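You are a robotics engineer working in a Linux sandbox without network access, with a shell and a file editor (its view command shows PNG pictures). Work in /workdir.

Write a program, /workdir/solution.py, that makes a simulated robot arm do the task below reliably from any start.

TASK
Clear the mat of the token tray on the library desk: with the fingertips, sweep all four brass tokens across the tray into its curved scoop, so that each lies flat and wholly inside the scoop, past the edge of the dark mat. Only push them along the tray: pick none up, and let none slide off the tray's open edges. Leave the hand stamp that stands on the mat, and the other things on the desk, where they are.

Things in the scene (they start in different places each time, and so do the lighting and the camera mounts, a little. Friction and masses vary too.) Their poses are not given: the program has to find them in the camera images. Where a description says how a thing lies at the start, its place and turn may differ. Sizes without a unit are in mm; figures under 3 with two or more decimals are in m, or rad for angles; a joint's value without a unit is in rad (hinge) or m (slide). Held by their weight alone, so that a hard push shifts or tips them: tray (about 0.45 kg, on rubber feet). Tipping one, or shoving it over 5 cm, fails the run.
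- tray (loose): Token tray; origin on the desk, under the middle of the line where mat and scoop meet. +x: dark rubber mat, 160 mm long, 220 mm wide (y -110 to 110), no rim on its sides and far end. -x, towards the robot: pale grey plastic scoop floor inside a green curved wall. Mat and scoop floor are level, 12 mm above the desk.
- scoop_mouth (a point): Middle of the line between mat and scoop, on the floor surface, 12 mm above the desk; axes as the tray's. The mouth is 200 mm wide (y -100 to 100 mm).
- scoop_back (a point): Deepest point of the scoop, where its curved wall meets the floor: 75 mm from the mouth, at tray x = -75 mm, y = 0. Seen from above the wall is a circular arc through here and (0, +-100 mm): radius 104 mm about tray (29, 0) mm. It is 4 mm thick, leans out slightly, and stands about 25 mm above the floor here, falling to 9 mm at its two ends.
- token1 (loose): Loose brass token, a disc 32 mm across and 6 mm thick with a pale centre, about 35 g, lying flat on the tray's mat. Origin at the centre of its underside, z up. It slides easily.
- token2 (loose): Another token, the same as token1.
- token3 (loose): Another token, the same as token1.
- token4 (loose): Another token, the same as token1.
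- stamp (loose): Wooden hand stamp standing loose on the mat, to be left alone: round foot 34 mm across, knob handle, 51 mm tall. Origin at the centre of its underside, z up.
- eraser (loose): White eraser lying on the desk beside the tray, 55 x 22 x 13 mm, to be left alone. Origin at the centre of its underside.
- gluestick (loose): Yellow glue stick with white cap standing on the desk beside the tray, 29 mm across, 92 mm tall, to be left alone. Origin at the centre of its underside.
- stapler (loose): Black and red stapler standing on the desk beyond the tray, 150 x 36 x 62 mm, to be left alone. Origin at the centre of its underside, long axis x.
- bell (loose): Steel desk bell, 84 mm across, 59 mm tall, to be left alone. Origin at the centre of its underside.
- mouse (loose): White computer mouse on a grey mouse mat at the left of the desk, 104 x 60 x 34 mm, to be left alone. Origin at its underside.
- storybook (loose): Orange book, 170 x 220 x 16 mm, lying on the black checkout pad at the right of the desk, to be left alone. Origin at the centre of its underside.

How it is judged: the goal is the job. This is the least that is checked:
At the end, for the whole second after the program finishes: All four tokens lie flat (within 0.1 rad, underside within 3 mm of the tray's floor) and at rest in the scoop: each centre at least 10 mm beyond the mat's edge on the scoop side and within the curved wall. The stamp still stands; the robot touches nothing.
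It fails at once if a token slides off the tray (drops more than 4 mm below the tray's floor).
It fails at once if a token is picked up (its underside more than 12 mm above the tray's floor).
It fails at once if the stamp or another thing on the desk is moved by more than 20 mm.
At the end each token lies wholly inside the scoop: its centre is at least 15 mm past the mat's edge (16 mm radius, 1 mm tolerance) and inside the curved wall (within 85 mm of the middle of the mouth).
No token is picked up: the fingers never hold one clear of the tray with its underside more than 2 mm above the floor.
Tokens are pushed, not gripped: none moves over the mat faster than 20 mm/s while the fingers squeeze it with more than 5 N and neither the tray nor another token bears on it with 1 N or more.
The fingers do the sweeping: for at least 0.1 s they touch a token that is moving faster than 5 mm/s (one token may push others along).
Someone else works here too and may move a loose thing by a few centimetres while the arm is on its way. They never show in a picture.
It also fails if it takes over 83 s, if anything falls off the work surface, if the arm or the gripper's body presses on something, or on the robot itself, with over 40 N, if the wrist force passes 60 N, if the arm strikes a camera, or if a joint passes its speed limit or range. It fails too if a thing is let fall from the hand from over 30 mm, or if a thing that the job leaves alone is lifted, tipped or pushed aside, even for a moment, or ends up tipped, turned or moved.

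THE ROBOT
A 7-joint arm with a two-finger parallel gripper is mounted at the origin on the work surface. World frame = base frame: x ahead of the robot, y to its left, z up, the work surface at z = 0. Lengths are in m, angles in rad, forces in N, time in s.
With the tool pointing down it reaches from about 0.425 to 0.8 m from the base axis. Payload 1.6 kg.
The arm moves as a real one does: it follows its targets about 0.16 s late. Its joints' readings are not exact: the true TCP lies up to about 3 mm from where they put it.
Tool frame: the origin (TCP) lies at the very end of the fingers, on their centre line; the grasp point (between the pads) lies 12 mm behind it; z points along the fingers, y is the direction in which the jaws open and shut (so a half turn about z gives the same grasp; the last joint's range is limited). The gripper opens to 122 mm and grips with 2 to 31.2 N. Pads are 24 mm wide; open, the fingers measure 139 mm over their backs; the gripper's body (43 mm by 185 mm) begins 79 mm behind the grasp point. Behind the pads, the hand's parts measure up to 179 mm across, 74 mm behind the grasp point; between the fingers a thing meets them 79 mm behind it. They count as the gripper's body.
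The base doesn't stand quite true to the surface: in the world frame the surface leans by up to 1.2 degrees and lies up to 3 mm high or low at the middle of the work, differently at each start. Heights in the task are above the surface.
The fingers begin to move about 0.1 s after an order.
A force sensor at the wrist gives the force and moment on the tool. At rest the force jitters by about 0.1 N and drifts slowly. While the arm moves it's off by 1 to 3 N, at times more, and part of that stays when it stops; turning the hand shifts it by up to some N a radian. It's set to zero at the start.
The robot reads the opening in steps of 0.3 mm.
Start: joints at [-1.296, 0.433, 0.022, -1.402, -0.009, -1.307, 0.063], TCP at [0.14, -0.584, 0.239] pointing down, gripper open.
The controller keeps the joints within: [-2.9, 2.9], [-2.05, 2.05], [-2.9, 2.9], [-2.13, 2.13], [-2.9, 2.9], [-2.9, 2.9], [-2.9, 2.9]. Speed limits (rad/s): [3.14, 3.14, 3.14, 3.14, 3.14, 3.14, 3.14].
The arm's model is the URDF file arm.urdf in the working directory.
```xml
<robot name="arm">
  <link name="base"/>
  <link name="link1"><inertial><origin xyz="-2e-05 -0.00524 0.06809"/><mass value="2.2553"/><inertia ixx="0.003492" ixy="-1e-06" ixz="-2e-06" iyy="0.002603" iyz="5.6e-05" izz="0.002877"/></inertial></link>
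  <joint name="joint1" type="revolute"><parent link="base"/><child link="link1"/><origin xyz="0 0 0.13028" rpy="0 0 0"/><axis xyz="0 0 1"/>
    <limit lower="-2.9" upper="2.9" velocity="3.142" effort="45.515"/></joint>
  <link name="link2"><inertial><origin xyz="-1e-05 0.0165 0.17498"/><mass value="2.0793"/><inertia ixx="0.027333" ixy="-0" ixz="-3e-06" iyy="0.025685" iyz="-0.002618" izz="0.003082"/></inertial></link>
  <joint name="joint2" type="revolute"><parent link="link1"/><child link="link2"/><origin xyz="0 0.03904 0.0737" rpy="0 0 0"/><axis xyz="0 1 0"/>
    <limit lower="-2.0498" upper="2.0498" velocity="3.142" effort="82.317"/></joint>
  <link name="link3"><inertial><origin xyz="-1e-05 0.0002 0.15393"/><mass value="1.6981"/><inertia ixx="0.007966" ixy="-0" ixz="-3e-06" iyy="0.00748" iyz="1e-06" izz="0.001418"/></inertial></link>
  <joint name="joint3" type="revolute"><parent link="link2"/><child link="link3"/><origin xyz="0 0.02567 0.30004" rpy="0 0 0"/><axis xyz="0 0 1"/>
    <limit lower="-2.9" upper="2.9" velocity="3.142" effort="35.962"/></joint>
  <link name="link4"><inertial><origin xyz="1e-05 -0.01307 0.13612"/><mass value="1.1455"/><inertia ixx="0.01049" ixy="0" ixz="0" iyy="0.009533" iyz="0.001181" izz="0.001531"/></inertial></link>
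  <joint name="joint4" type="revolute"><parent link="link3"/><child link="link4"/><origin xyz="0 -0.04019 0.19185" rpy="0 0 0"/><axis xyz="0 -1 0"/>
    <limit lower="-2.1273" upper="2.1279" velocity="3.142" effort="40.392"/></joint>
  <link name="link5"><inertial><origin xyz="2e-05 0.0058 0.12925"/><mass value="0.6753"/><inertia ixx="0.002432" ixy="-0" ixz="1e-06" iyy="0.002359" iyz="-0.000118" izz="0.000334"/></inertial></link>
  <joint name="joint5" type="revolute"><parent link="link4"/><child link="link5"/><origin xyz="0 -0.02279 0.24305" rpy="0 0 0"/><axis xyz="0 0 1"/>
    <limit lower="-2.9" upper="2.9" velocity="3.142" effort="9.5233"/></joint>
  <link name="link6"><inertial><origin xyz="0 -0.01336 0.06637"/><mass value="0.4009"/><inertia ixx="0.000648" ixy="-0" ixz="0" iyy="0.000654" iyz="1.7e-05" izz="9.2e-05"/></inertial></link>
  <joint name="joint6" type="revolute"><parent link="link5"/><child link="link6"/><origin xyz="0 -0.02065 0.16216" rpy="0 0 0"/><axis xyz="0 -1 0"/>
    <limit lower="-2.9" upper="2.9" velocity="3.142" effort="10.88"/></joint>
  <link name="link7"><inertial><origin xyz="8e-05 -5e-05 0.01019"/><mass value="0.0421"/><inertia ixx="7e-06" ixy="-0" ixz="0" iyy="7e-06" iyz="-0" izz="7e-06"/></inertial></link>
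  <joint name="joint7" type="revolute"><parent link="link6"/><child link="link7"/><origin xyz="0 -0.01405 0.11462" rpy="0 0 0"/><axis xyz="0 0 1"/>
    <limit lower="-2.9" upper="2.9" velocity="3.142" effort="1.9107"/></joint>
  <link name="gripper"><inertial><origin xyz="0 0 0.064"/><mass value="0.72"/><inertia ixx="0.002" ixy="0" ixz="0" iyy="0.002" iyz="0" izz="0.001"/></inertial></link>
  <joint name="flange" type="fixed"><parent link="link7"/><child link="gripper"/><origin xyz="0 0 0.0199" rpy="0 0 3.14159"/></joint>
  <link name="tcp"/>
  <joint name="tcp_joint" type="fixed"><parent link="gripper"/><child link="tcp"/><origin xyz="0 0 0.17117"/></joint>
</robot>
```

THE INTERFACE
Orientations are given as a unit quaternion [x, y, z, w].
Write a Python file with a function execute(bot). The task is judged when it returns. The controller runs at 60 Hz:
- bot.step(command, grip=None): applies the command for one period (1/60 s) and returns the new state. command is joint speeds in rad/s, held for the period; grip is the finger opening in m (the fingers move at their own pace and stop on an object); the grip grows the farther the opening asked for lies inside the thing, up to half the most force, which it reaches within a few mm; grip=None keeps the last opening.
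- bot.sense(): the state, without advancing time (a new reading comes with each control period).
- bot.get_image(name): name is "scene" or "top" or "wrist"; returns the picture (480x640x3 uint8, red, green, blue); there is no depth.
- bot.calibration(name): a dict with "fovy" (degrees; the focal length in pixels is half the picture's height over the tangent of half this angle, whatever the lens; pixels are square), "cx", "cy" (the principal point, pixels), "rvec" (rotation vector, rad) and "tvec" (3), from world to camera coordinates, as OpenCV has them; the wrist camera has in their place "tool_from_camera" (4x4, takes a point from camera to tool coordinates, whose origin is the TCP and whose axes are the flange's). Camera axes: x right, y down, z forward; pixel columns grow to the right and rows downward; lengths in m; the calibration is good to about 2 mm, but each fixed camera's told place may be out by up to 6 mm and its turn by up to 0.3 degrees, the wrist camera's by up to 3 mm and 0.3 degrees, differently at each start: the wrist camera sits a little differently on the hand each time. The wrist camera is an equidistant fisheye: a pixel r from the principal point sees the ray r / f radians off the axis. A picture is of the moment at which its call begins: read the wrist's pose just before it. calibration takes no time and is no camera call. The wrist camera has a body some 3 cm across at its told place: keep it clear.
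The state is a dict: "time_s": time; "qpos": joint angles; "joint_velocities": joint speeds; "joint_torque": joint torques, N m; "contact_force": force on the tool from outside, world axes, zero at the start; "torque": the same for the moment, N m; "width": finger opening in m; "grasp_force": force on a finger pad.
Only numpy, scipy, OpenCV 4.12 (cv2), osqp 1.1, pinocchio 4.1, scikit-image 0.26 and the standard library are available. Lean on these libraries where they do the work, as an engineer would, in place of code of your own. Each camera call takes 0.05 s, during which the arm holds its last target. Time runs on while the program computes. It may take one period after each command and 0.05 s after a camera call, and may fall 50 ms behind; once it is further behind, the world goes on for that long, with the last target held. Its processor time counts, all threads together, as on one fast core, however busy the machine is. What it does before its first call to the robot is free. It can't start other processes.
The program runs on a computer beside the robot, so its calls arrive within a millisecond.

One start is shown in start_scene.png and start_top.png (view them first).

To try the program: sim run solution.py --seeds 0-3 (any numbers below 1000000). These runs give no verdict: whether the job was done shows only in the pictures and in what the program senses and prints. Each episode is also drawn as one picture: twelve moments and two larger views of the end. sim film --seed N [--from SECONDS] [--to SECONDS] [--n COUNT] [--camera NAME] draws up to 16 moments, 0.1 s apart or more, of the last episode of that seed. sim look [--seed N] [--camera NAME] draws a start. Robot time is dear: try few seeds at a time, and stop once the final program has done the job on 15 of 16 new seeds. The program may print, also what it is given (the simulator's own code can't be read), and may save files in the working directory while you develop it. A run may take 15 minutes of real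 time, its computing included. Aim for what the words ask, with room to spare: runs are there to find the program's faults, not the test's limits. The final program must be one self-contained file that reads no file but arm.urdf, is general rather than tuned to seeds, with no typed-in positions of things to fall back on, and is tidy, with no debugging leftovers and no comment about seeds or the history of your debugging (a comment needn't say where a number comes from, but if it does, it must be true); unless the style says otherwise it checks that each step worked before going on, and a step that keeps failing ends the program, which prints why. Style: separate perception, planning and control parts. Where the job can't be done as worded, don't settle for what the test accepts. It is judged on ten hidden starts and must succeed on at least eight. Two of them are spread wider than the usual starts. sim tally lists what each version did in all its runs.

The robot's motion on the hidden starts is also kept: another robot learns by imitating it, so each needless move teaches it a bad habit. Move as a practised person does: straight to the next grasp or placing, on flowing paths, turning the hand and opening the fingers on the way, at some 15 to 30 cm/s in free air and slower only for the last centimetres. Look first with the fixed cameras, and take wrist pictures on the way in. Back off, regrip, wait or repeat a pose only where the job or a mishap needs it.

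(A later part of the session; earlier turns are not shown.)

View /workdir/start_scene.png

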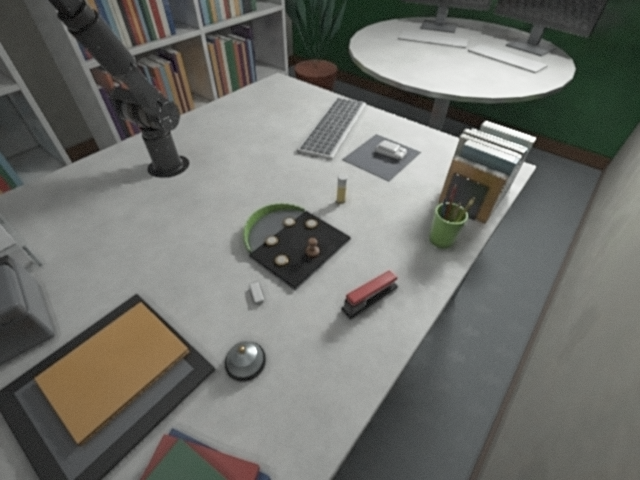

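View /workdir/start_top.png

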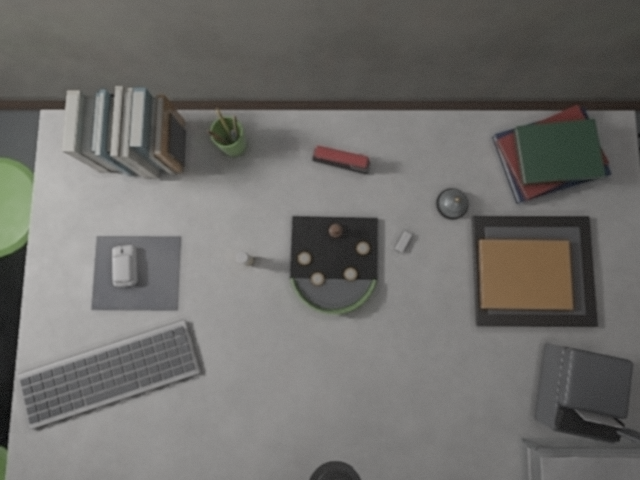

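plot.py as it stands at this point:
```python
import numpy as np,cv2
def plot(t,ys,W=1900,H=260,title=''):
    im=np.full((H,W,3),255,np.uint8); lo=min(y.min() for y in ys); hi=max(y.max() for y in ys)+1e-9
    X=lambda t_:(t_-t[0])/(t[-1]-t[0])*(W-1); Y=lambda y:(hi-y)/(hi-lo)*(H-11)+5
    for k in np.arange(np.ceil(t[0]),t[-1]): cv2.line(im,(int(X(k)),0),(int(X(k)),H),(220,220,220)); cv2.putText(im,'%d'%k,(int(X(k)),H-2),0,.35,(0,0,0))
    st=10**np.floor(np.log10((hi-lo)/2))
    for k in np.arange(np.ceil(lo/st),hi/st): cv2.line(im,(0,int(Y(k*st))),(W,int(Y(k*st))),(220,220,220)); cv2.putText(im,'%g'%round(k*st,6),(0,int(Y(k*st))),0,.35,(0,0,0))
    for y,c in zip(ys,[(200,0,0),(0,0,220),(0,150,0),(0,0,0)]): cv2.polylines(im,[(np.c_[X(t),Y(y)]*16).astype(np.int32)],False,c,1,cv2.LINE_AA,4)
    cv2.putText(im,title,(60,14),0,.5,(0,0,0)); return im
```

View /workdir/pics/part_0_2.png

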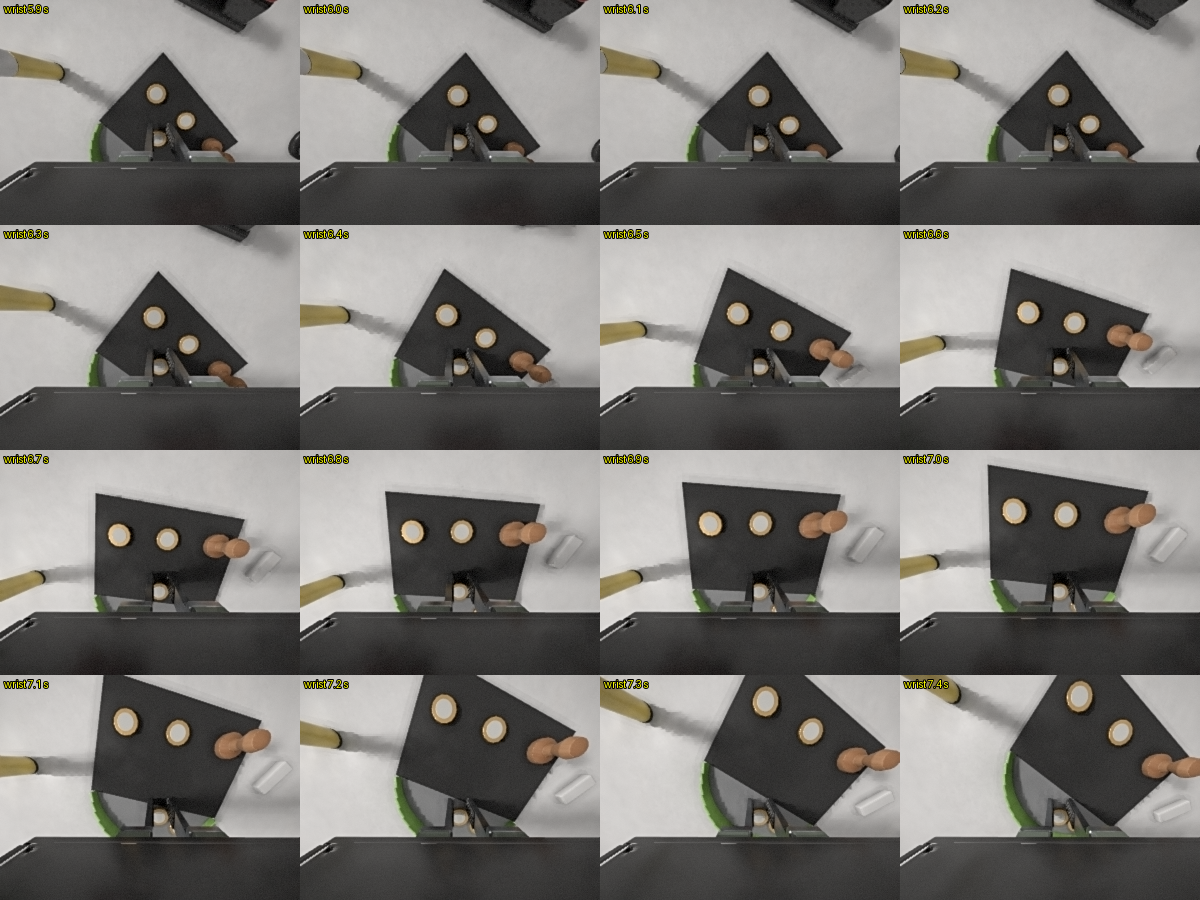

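```bash
cd /workdir; cat > an6.py <<'E'
import pickle,glob,numpy as np,cv2,ex1,pinocchio as pin
from plot import plot
from scipy import signal
from scipy.optimize import least_squares
np.set_printoptions(precision=4,suppress=True,linewidth=220)
R=pickle.load(open('d/r59561.pkl','rb'));q0=R['pics'][0][1]['qpos']
sets={'run':list(zip(q0+np.cumsum([x[2] for x in R['steps']],0)/60,[x[3] for x in R['steps']])),'ex1':pickle.load(open('d/ex1.pkl','rb'))[1],'ex2':pickle.load(open('d/ex2_898.pkl','rb'))}
o=[]
for k,log in sets.items():
    t=np.array([s['time_s'] for q,s in log]);Q=np.array([q for q,s in log]);M=np.array([s['qpos'] for q,s in log])
    print(k,M[0])
    tt=np.arange(t[0]-.02,t[-1]+.01,1/600); tk=np.c_[t-1/60,t].ravel(); Qk=np.stack([np.vstack([Q[:1],Q[:-1]]),Q],1).reshape(-1,7)
    U=[]
    for j in range(7):
        u=np.interp(tt,tk+np.arange(len(tk))*1e-9,Qk[:,j]-Q[0,j])
        for T in (.087,.04,.03): a=T/(T+1/600);u=signal.lfilter([1-a],[1,-a],u)
        U.append(np.interp(t,tt,u)+Q[0,j])
    U=np.array(U).T;E=(M-U)*1e3;V=np.gradient(U,t,axis=0)
    for j in range(7): print(j,'offset,lag ms',np.linalg.lstsq(np.c_[t*0+1,-V[:,j]][60:],E[60:,j],rcond=None)[0])
    o+=[plot(t,[E[:,0],V[:,0].clip(-.3,.3)*30],title=k),plot(t,[E[:,1],E[:,3],E[:,5]],title=k)]
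cv2.imwrite('m.png',np.vstack(o))
E
python3 an6.py
```

View /workdir/m.png

```text
run [-1.2916  0.4331  0.0256 -1.402  -0.004  -1.3054  0.0661]
0 offset,lag ms [-2.93   -7.3236]
1 offset,lag ms [-1.5635 33.6508]
2 offset,lag ms [ -3.2354 315.257 ]
3 offset,lag ms [0.3721 6.5583]
4 offset,lag ms [ -5.8124 153.5773]
5 offset,lag ms [-0.9515 -2.5406]
6 offset,lag ms [-4.1017 -0.9506]
ex1 [-1.2916  0.433   0.0256 -1.4019 -0.0039 -1.3055  0.0661]
0 offset,lag ms [-3.5206 -7.5403]
1 offset,lag ms [-0.2708 -1.3806]
2 offset,lag ms [-3.6154  0.    ]
3 offset,lag ms [0.2455 0.0208]
4 offset,lag ms [ -5.2413 -43.9087]
5 offset,lag ms [-0.9817 -2.8677]
6 offset,lag ms [-3.5452 -5.6699]
ex2 [-1.2923  0.4331  0.0255 -1.402  -0.0039 -1.3037  0.0645]
0 offset,lag ms [-3.1425 -3.2625]
1 offset,lag ms [-0.7049 37.8567]
2 offset,lag ms [  -3.6012 1222.7174]
3 offset,lag ms [ 0.7948 29.1619]
4 offset,lag ms [  -5.6191 -380.3966]
5 offset,lag ms [-3.1306  3.8504]
6 offset,lag ms [-1.912   0.1925]
```

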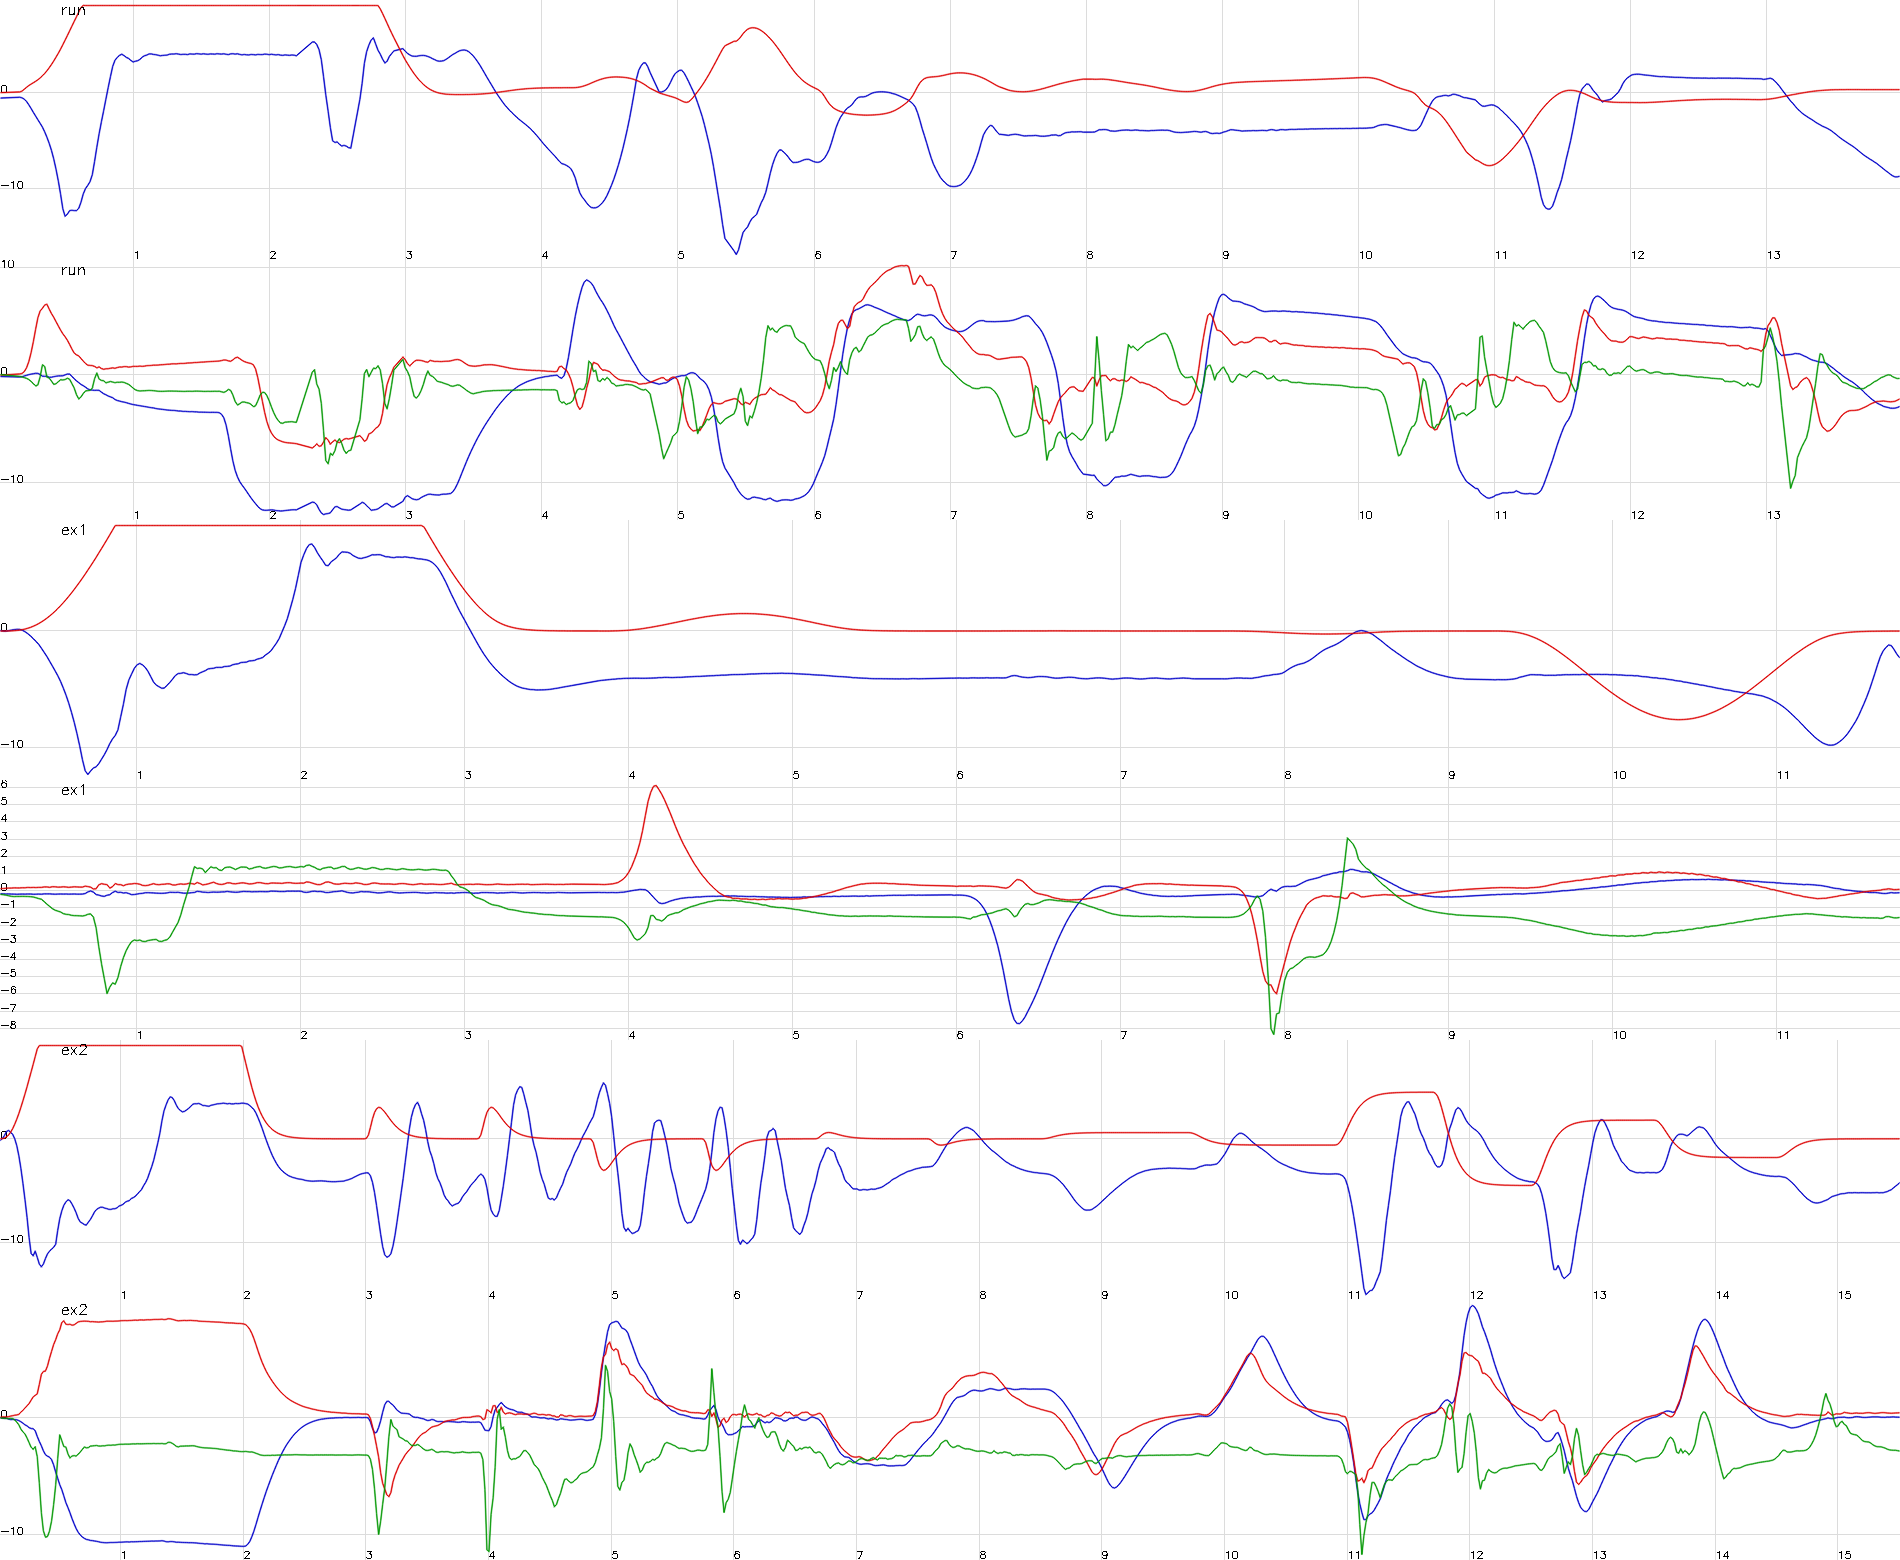

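```bash
cd /workdir; cat > an7.py <<'E'
exec(open('an6.py').read().split('o=[]')[0])
R=pickle.load(open('d/r24898308.pkl','rb'));q0=R['pics'][0][1]['qpos']
sets['run0']=list(zip(q0+np.cumsum([x[2] for x in R['steps']],0)/60,[x[3] for x in R['steps']]))[:215]
D=[];o=[]
for k,log in sets.items():
    t=np.array([s['time_s'] for q,s in log]);Q=np.array([q for q,s in log]);M=np.array([s['qpos'] for q,s in log]);W=np.array([s['joint_velocities'] for q,s in log])
    T=np.array([s['joint_torque']-pin.computeGeneralizedGravity(ex1.m,ex1.d,s['qpos']) for q,s in log])
    tt=np.arange(t[0]-.02,t[-1]+.01,1/600); tk=np.c_[t-1/60,t].ravel(); Qk=np.stack([np.vstack([Q[:1],Q[:-1]]),Q],1).reshape(-1,7)
    U=[]
    for j in range(7):
        u=np.interp(tt,tk+np.arange(len(tk))*1e-9,Qk[:,j]-Q[0,j])
        for Tc in (.087,.04,.03): a=Tc/(Tc+1/600);u=signal.lfilter([1-a],[1,-a],u)
        U.append(np.interp(t,tt,u)+Q[0,j])
    U=np.array(U).T;V=np.gradient(U,t,axis=0);E=U-M+[0,-.0003,0,.0003,0,0,0]
    X=np.array([ex1.fk(q)[:3,3] for q in M]);XT=np.array([ex1.fk(q)[:3,3] for q in Q])
    G=dict(err=np.abs(Q-M).max(1),nerr=np.linalg.norm(Q-M,axis=1),v=np.abs(W).max(1),vf=np.abs(V).max(1),nv=np.linalg.norm(V,axis=1),cmd=np.abs(np.diff(Q,axis=0,prepend=Q[:1])*60).max(1),tcp=np.linalg.norm(np.gradient(X,t,axis=0),axis=1),ef=np.abs(E).max(1))
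    D.append((t,E,V-W,T,G))
    if k=='run':
        I=T[:,1]-1150*E[:,1]-86*(V-W)[:,1]; cv2.imwrite('m.png',np.vstack([plot(t,[I,E[:,1]*1e3,G['vf'].clip(0,1)*10],H=500),plot(t,[T[:,3]-550*E[:,3]-26*(V-W)[:,3],E[:,3]*500,G['vf'].clip(0,1)*5],H=500)]))
def fit(g,th,j):
    A=[];y=[]
    for t,E,dV,T,G in D:
        I=np.cumsum(E[:,j]*(G[g]<th)*np.gradient(t)); a=np.c_[E[:,j],I,dV[:,j]]; n=20
        A.append(a[n:]-a[:-n]);y.append(T[n:,j]-T[:-n,j])
    A=np.vstack(A);y=np.concatenate(y);c=np.linalg.lstsq(A,y,rcond=None)[0];return np.abs(A@c-y).mean(),th,c
for g in G:
  for j in (1,3): print(g,j,min((fit(g,th,j) for th in np.geomspace(.003,1.5,90)),key=lambda r:r[0]))
for t,E,dV,T,G in D: pass
E
python3 an7.py
```

View /workdir/m.png

```text
err 1 (np.float64(0.8890531190460097), np.float64(0.042607933380354256), array([1218.9161, 4515.4996,   92.1345]))
err 3 (np.float64(0.40079197814451073), np.float64(0.048993840204382945), array([ 567.6789, 2331.7546,   23.6853]))
nerr 1 (np.float64(0.967804561300321), np.float64(0.06041127453154841), array([1210.9691, 4301.8164,   86.3713]))
nerr 3 (np.float64(0.4279470739850217), np.float64(0.06478038191117536), array([ 567.1049, 2247.6751,   22.3921]))
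v 1 (np.float64(0.7845431436950812), np.float64(0.280723728255826), array([1210.625 , 4714.6107,   92.6989]))
v 3 (np.float64(0.3595257197219848), np.float64(0.30102643039660604), array([ 560.078 , 2437.0179,   25.6097]))
vf 1 (np.float64(0.7568380752618901), np.float64(0.30102643039660604), array([1199.7058, 4672.1174,   96.3039]))
vf 3 (np.float64(0.3280077175749555), np.float64(0.30102643039660604), array([ 565.1938, 2452.1682,   25.8003]))
nv 1 (np.float64(0.7772201340964672), np.float64(0.37117707556866625), array([1191.4553, 4733.8834,   96.0756]))
nv 3 (np.float64(0.357454070907483), np.float64(0.37117707556866625), array([ 554.7236, 2415.8971,   24.7803]))
cmd 1 (np.float64(1.1106197933331599), np.float64(0.16057394515511927), array([1149.8469, 4121.9999,   76.0318]))
cmd 3 (np.float64(0.49288070951750257), np.float64(0.30102643039660604), array([ 584.3615, 2049.413 ,   19.2893]))
tcp 1 (np.float64(1.3596546474988715), np.float64(0.09184828095180497), array([1079.07  , 4313.7523,   68.7596]))
tcp 3 (np.float64(0.5214456434056016), np.float64(0.08565358141047127), array([ 527.2359, 2127.0862,   17.2686]))
ef 1 (np.float64(1.584189135133529), np.float64(0.006934694328088496), array([1031.8518, 4444.4941,   49.0162]))
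ef 3 (np.float64(0.5399847155612602), np.float64(0.006934694328088496), array([ 535.8868, 2369.8896,   16.256 ]))
```

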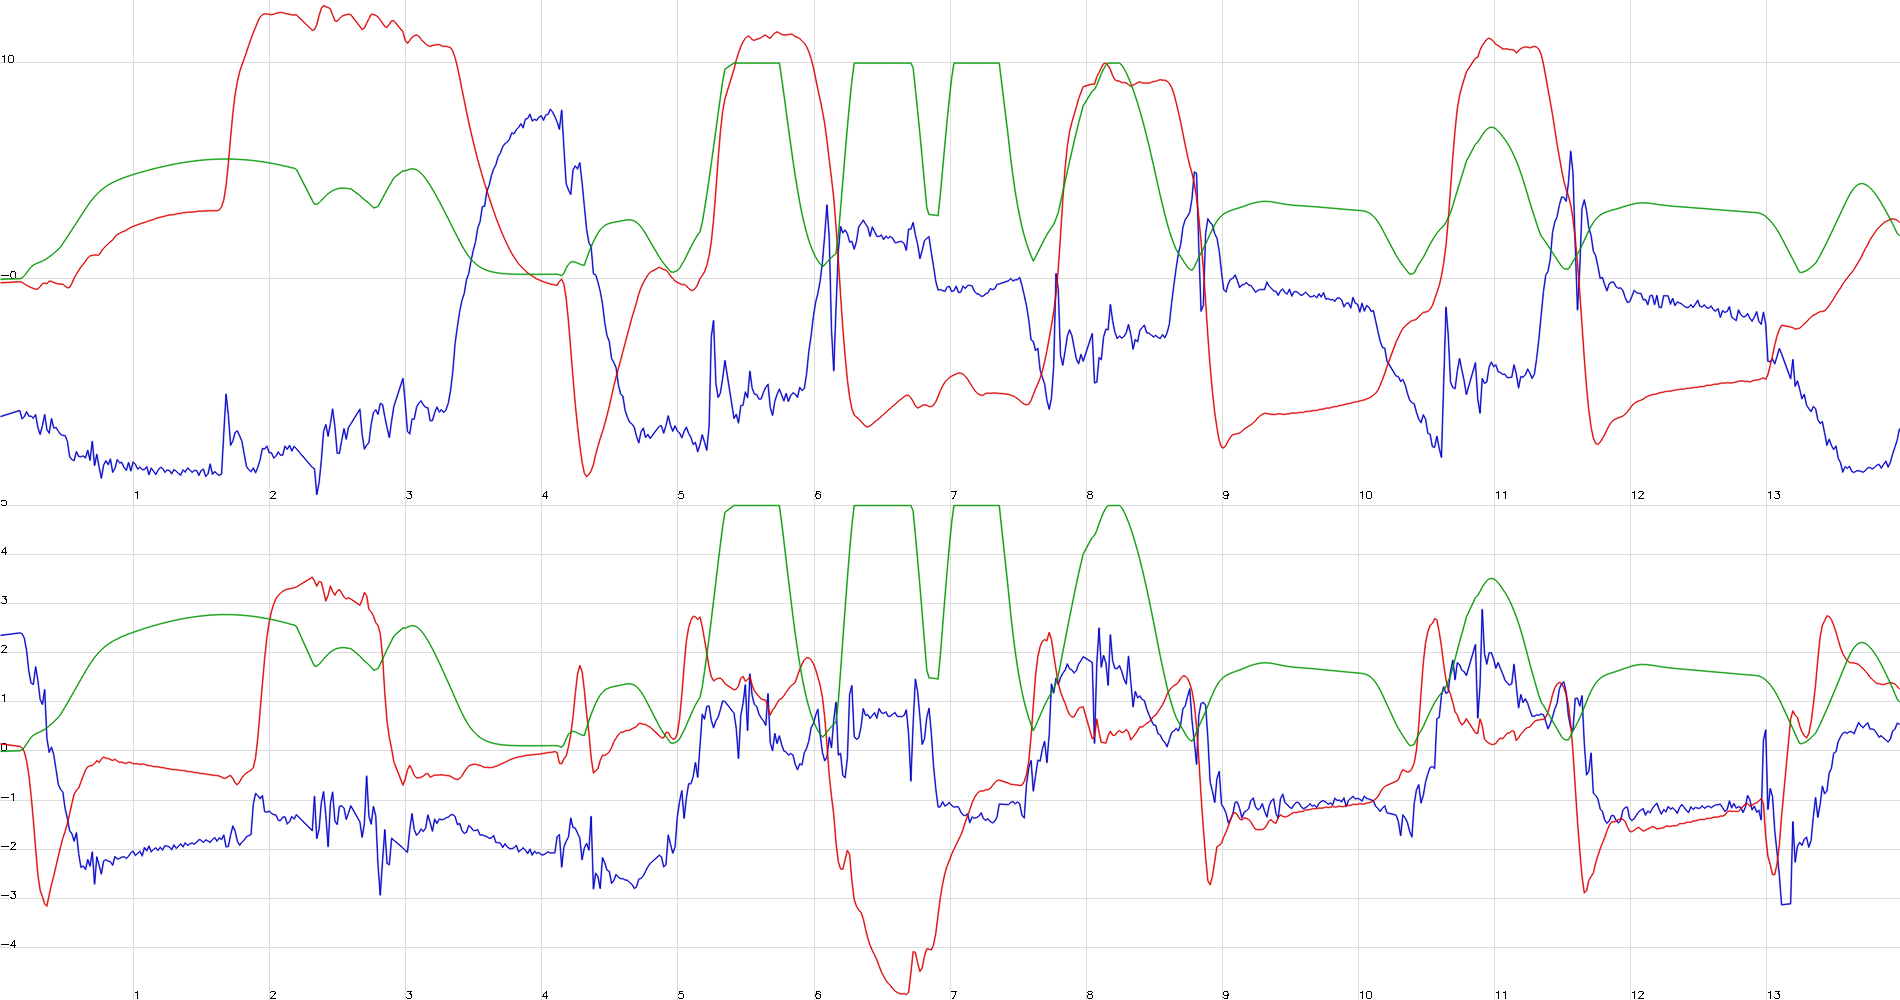

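```bash
cd /workdir; cat > an8.py <<'E'
exec(open('an7.py').read().split('D=[]')[0])
import sys
from scipy.optimize import differential_evolution
D=[];n=6
for k,log in sets.items():
    t=np.array([s['time_s'] for q,s in log]);Q=np.array([q for q,s in log]);M=np.array([s['qpos'] for q,s in log])
    T=np.array([s['joint_torque'][0] for q,s in log]);J=np.array([pin.crba(ex1.m,ex1.d,q)[0,0] for q in M])
    h=1/360;tt=np.arange(t[0]-.02,t[-1]+.01,h); tk=np.c_[t-1/60,t].ravel(); Qk=np.stack([np.vstack([Q[:1],Q[:-1]]),Q],1).reshape(-1,7)
    U=[]
    for j in range(7):
        u=np.interp(tt,tk+np.arange(len(tk))*1e-9,Qk[:,j]-Q[0,j])
        for Tc in (.087,.04,.03): a=Tc/(Tc+h);u=signal.lfilter([1-a],[1,-a],u)
        U.append(u+Q[0,j])
    U=np.array(U).T;V=np.gradient(U,h,axis=0)
    D.append((k,t,tt,U[:,0]-(.0037 if k=='ex2' else .0042),V[:,0],np.abs(V).max(1)<.3,np.interp(tt,t,J),M[:,0],T))
def sim(P,d,mode):
    kp,ki,kd,F,B,g,c,fl,Jm=P; k,t,tt,U,V,G,J,M,T=d; z=0*kp
    g=g[0 if 0 else slice(None)]
    q=z+M[0];m=z+M[0];v=z*1;w=z*1;I=z+T[0];out=np.empty((len(U),len(kp)));tau=out.copy()
    for i in range(len(U)):
        if G[i]: I=I+ki*(U[i]-(q if mode&1 else m))*h
        d_=m-q;pen=d_-np.clip(d_,-B,B);fc=4000*pen+25*(w-v)*(pen!=0)
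        tq=kp*(U[i]-(q if mode&2 else m))+I+kd*V[i]
        f=w*Jm/h+tq-fc;w=(f-np.clip(f,-F,F))/(Jm/h+kd);m=m+w*h
        f=v*J[i]/h+fc+g+c*V[i];v=(f-np.clip(f,-fl,fl))/(J[i]/h+c);q=q+v*h;out[i]=q;tau[i]=tq-kd*w
    idx=np.searchsorted(tt,t).clip(0,len(tt)-1);return out[idx]-(np.interp(tt[idx],tt,U)-np.interp(t,tt,U))[:,None],tau[idx]
mode=int(sys.argv[1]);DD=[d for d in D if d[0]!='ex2']
def cost(P): return np.nan_to_num(np.mean([np.abs(sim(P,d,mode)[0]-d[7][:,None])[d[1]>1.5].mean(0) for d in DD],0)*1e3,nan=1e9)
r=differential_evolution(cost,[(200,1200),(500,5000),(10,100),(1.2,2),(.002,.007),(-.6,.6),(0,3),(0,.3),(.05,.6)],vectorized=True,updating='deferred',maxiter=60,popsize=20,polish=False,seed=0)
print(mode,r.fun,r.x);o=[]
for d in D:
    q,ta=sim(r.x[:,None],d,mode);u=np.interp(d[1],d[2],d[3]);o+=[plot(d[1],[(d[7]-u)*1e3,(q[:,0]-u)*1e3],title=d[0]),plot(d[1],[d[8],ta[:,0]],H=110)]
cv2.imwrite(f'j{mode}.png',np.vstack(o))
E
for m in 0 1 3; do python3 an8.py $m & done; wait
```

```text
0 1.6387000945402366 [ 406.3166 2773.3353   35.6234    1.2139    0.002     0.1776    0.1991    0.033     0.5982]
1 0.7776119560471443 [ 847.1247 4128.0545   42.3956    1.9491    0.0043    0.3305    0.0149    0.1454    0.1165]
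3 1.33582107355598 [ 429.3085 2304.4426   32.688     1.3507    0.0068    0.5592    0.618     0.1798    0.5734]
```

View /workdir/j1.png

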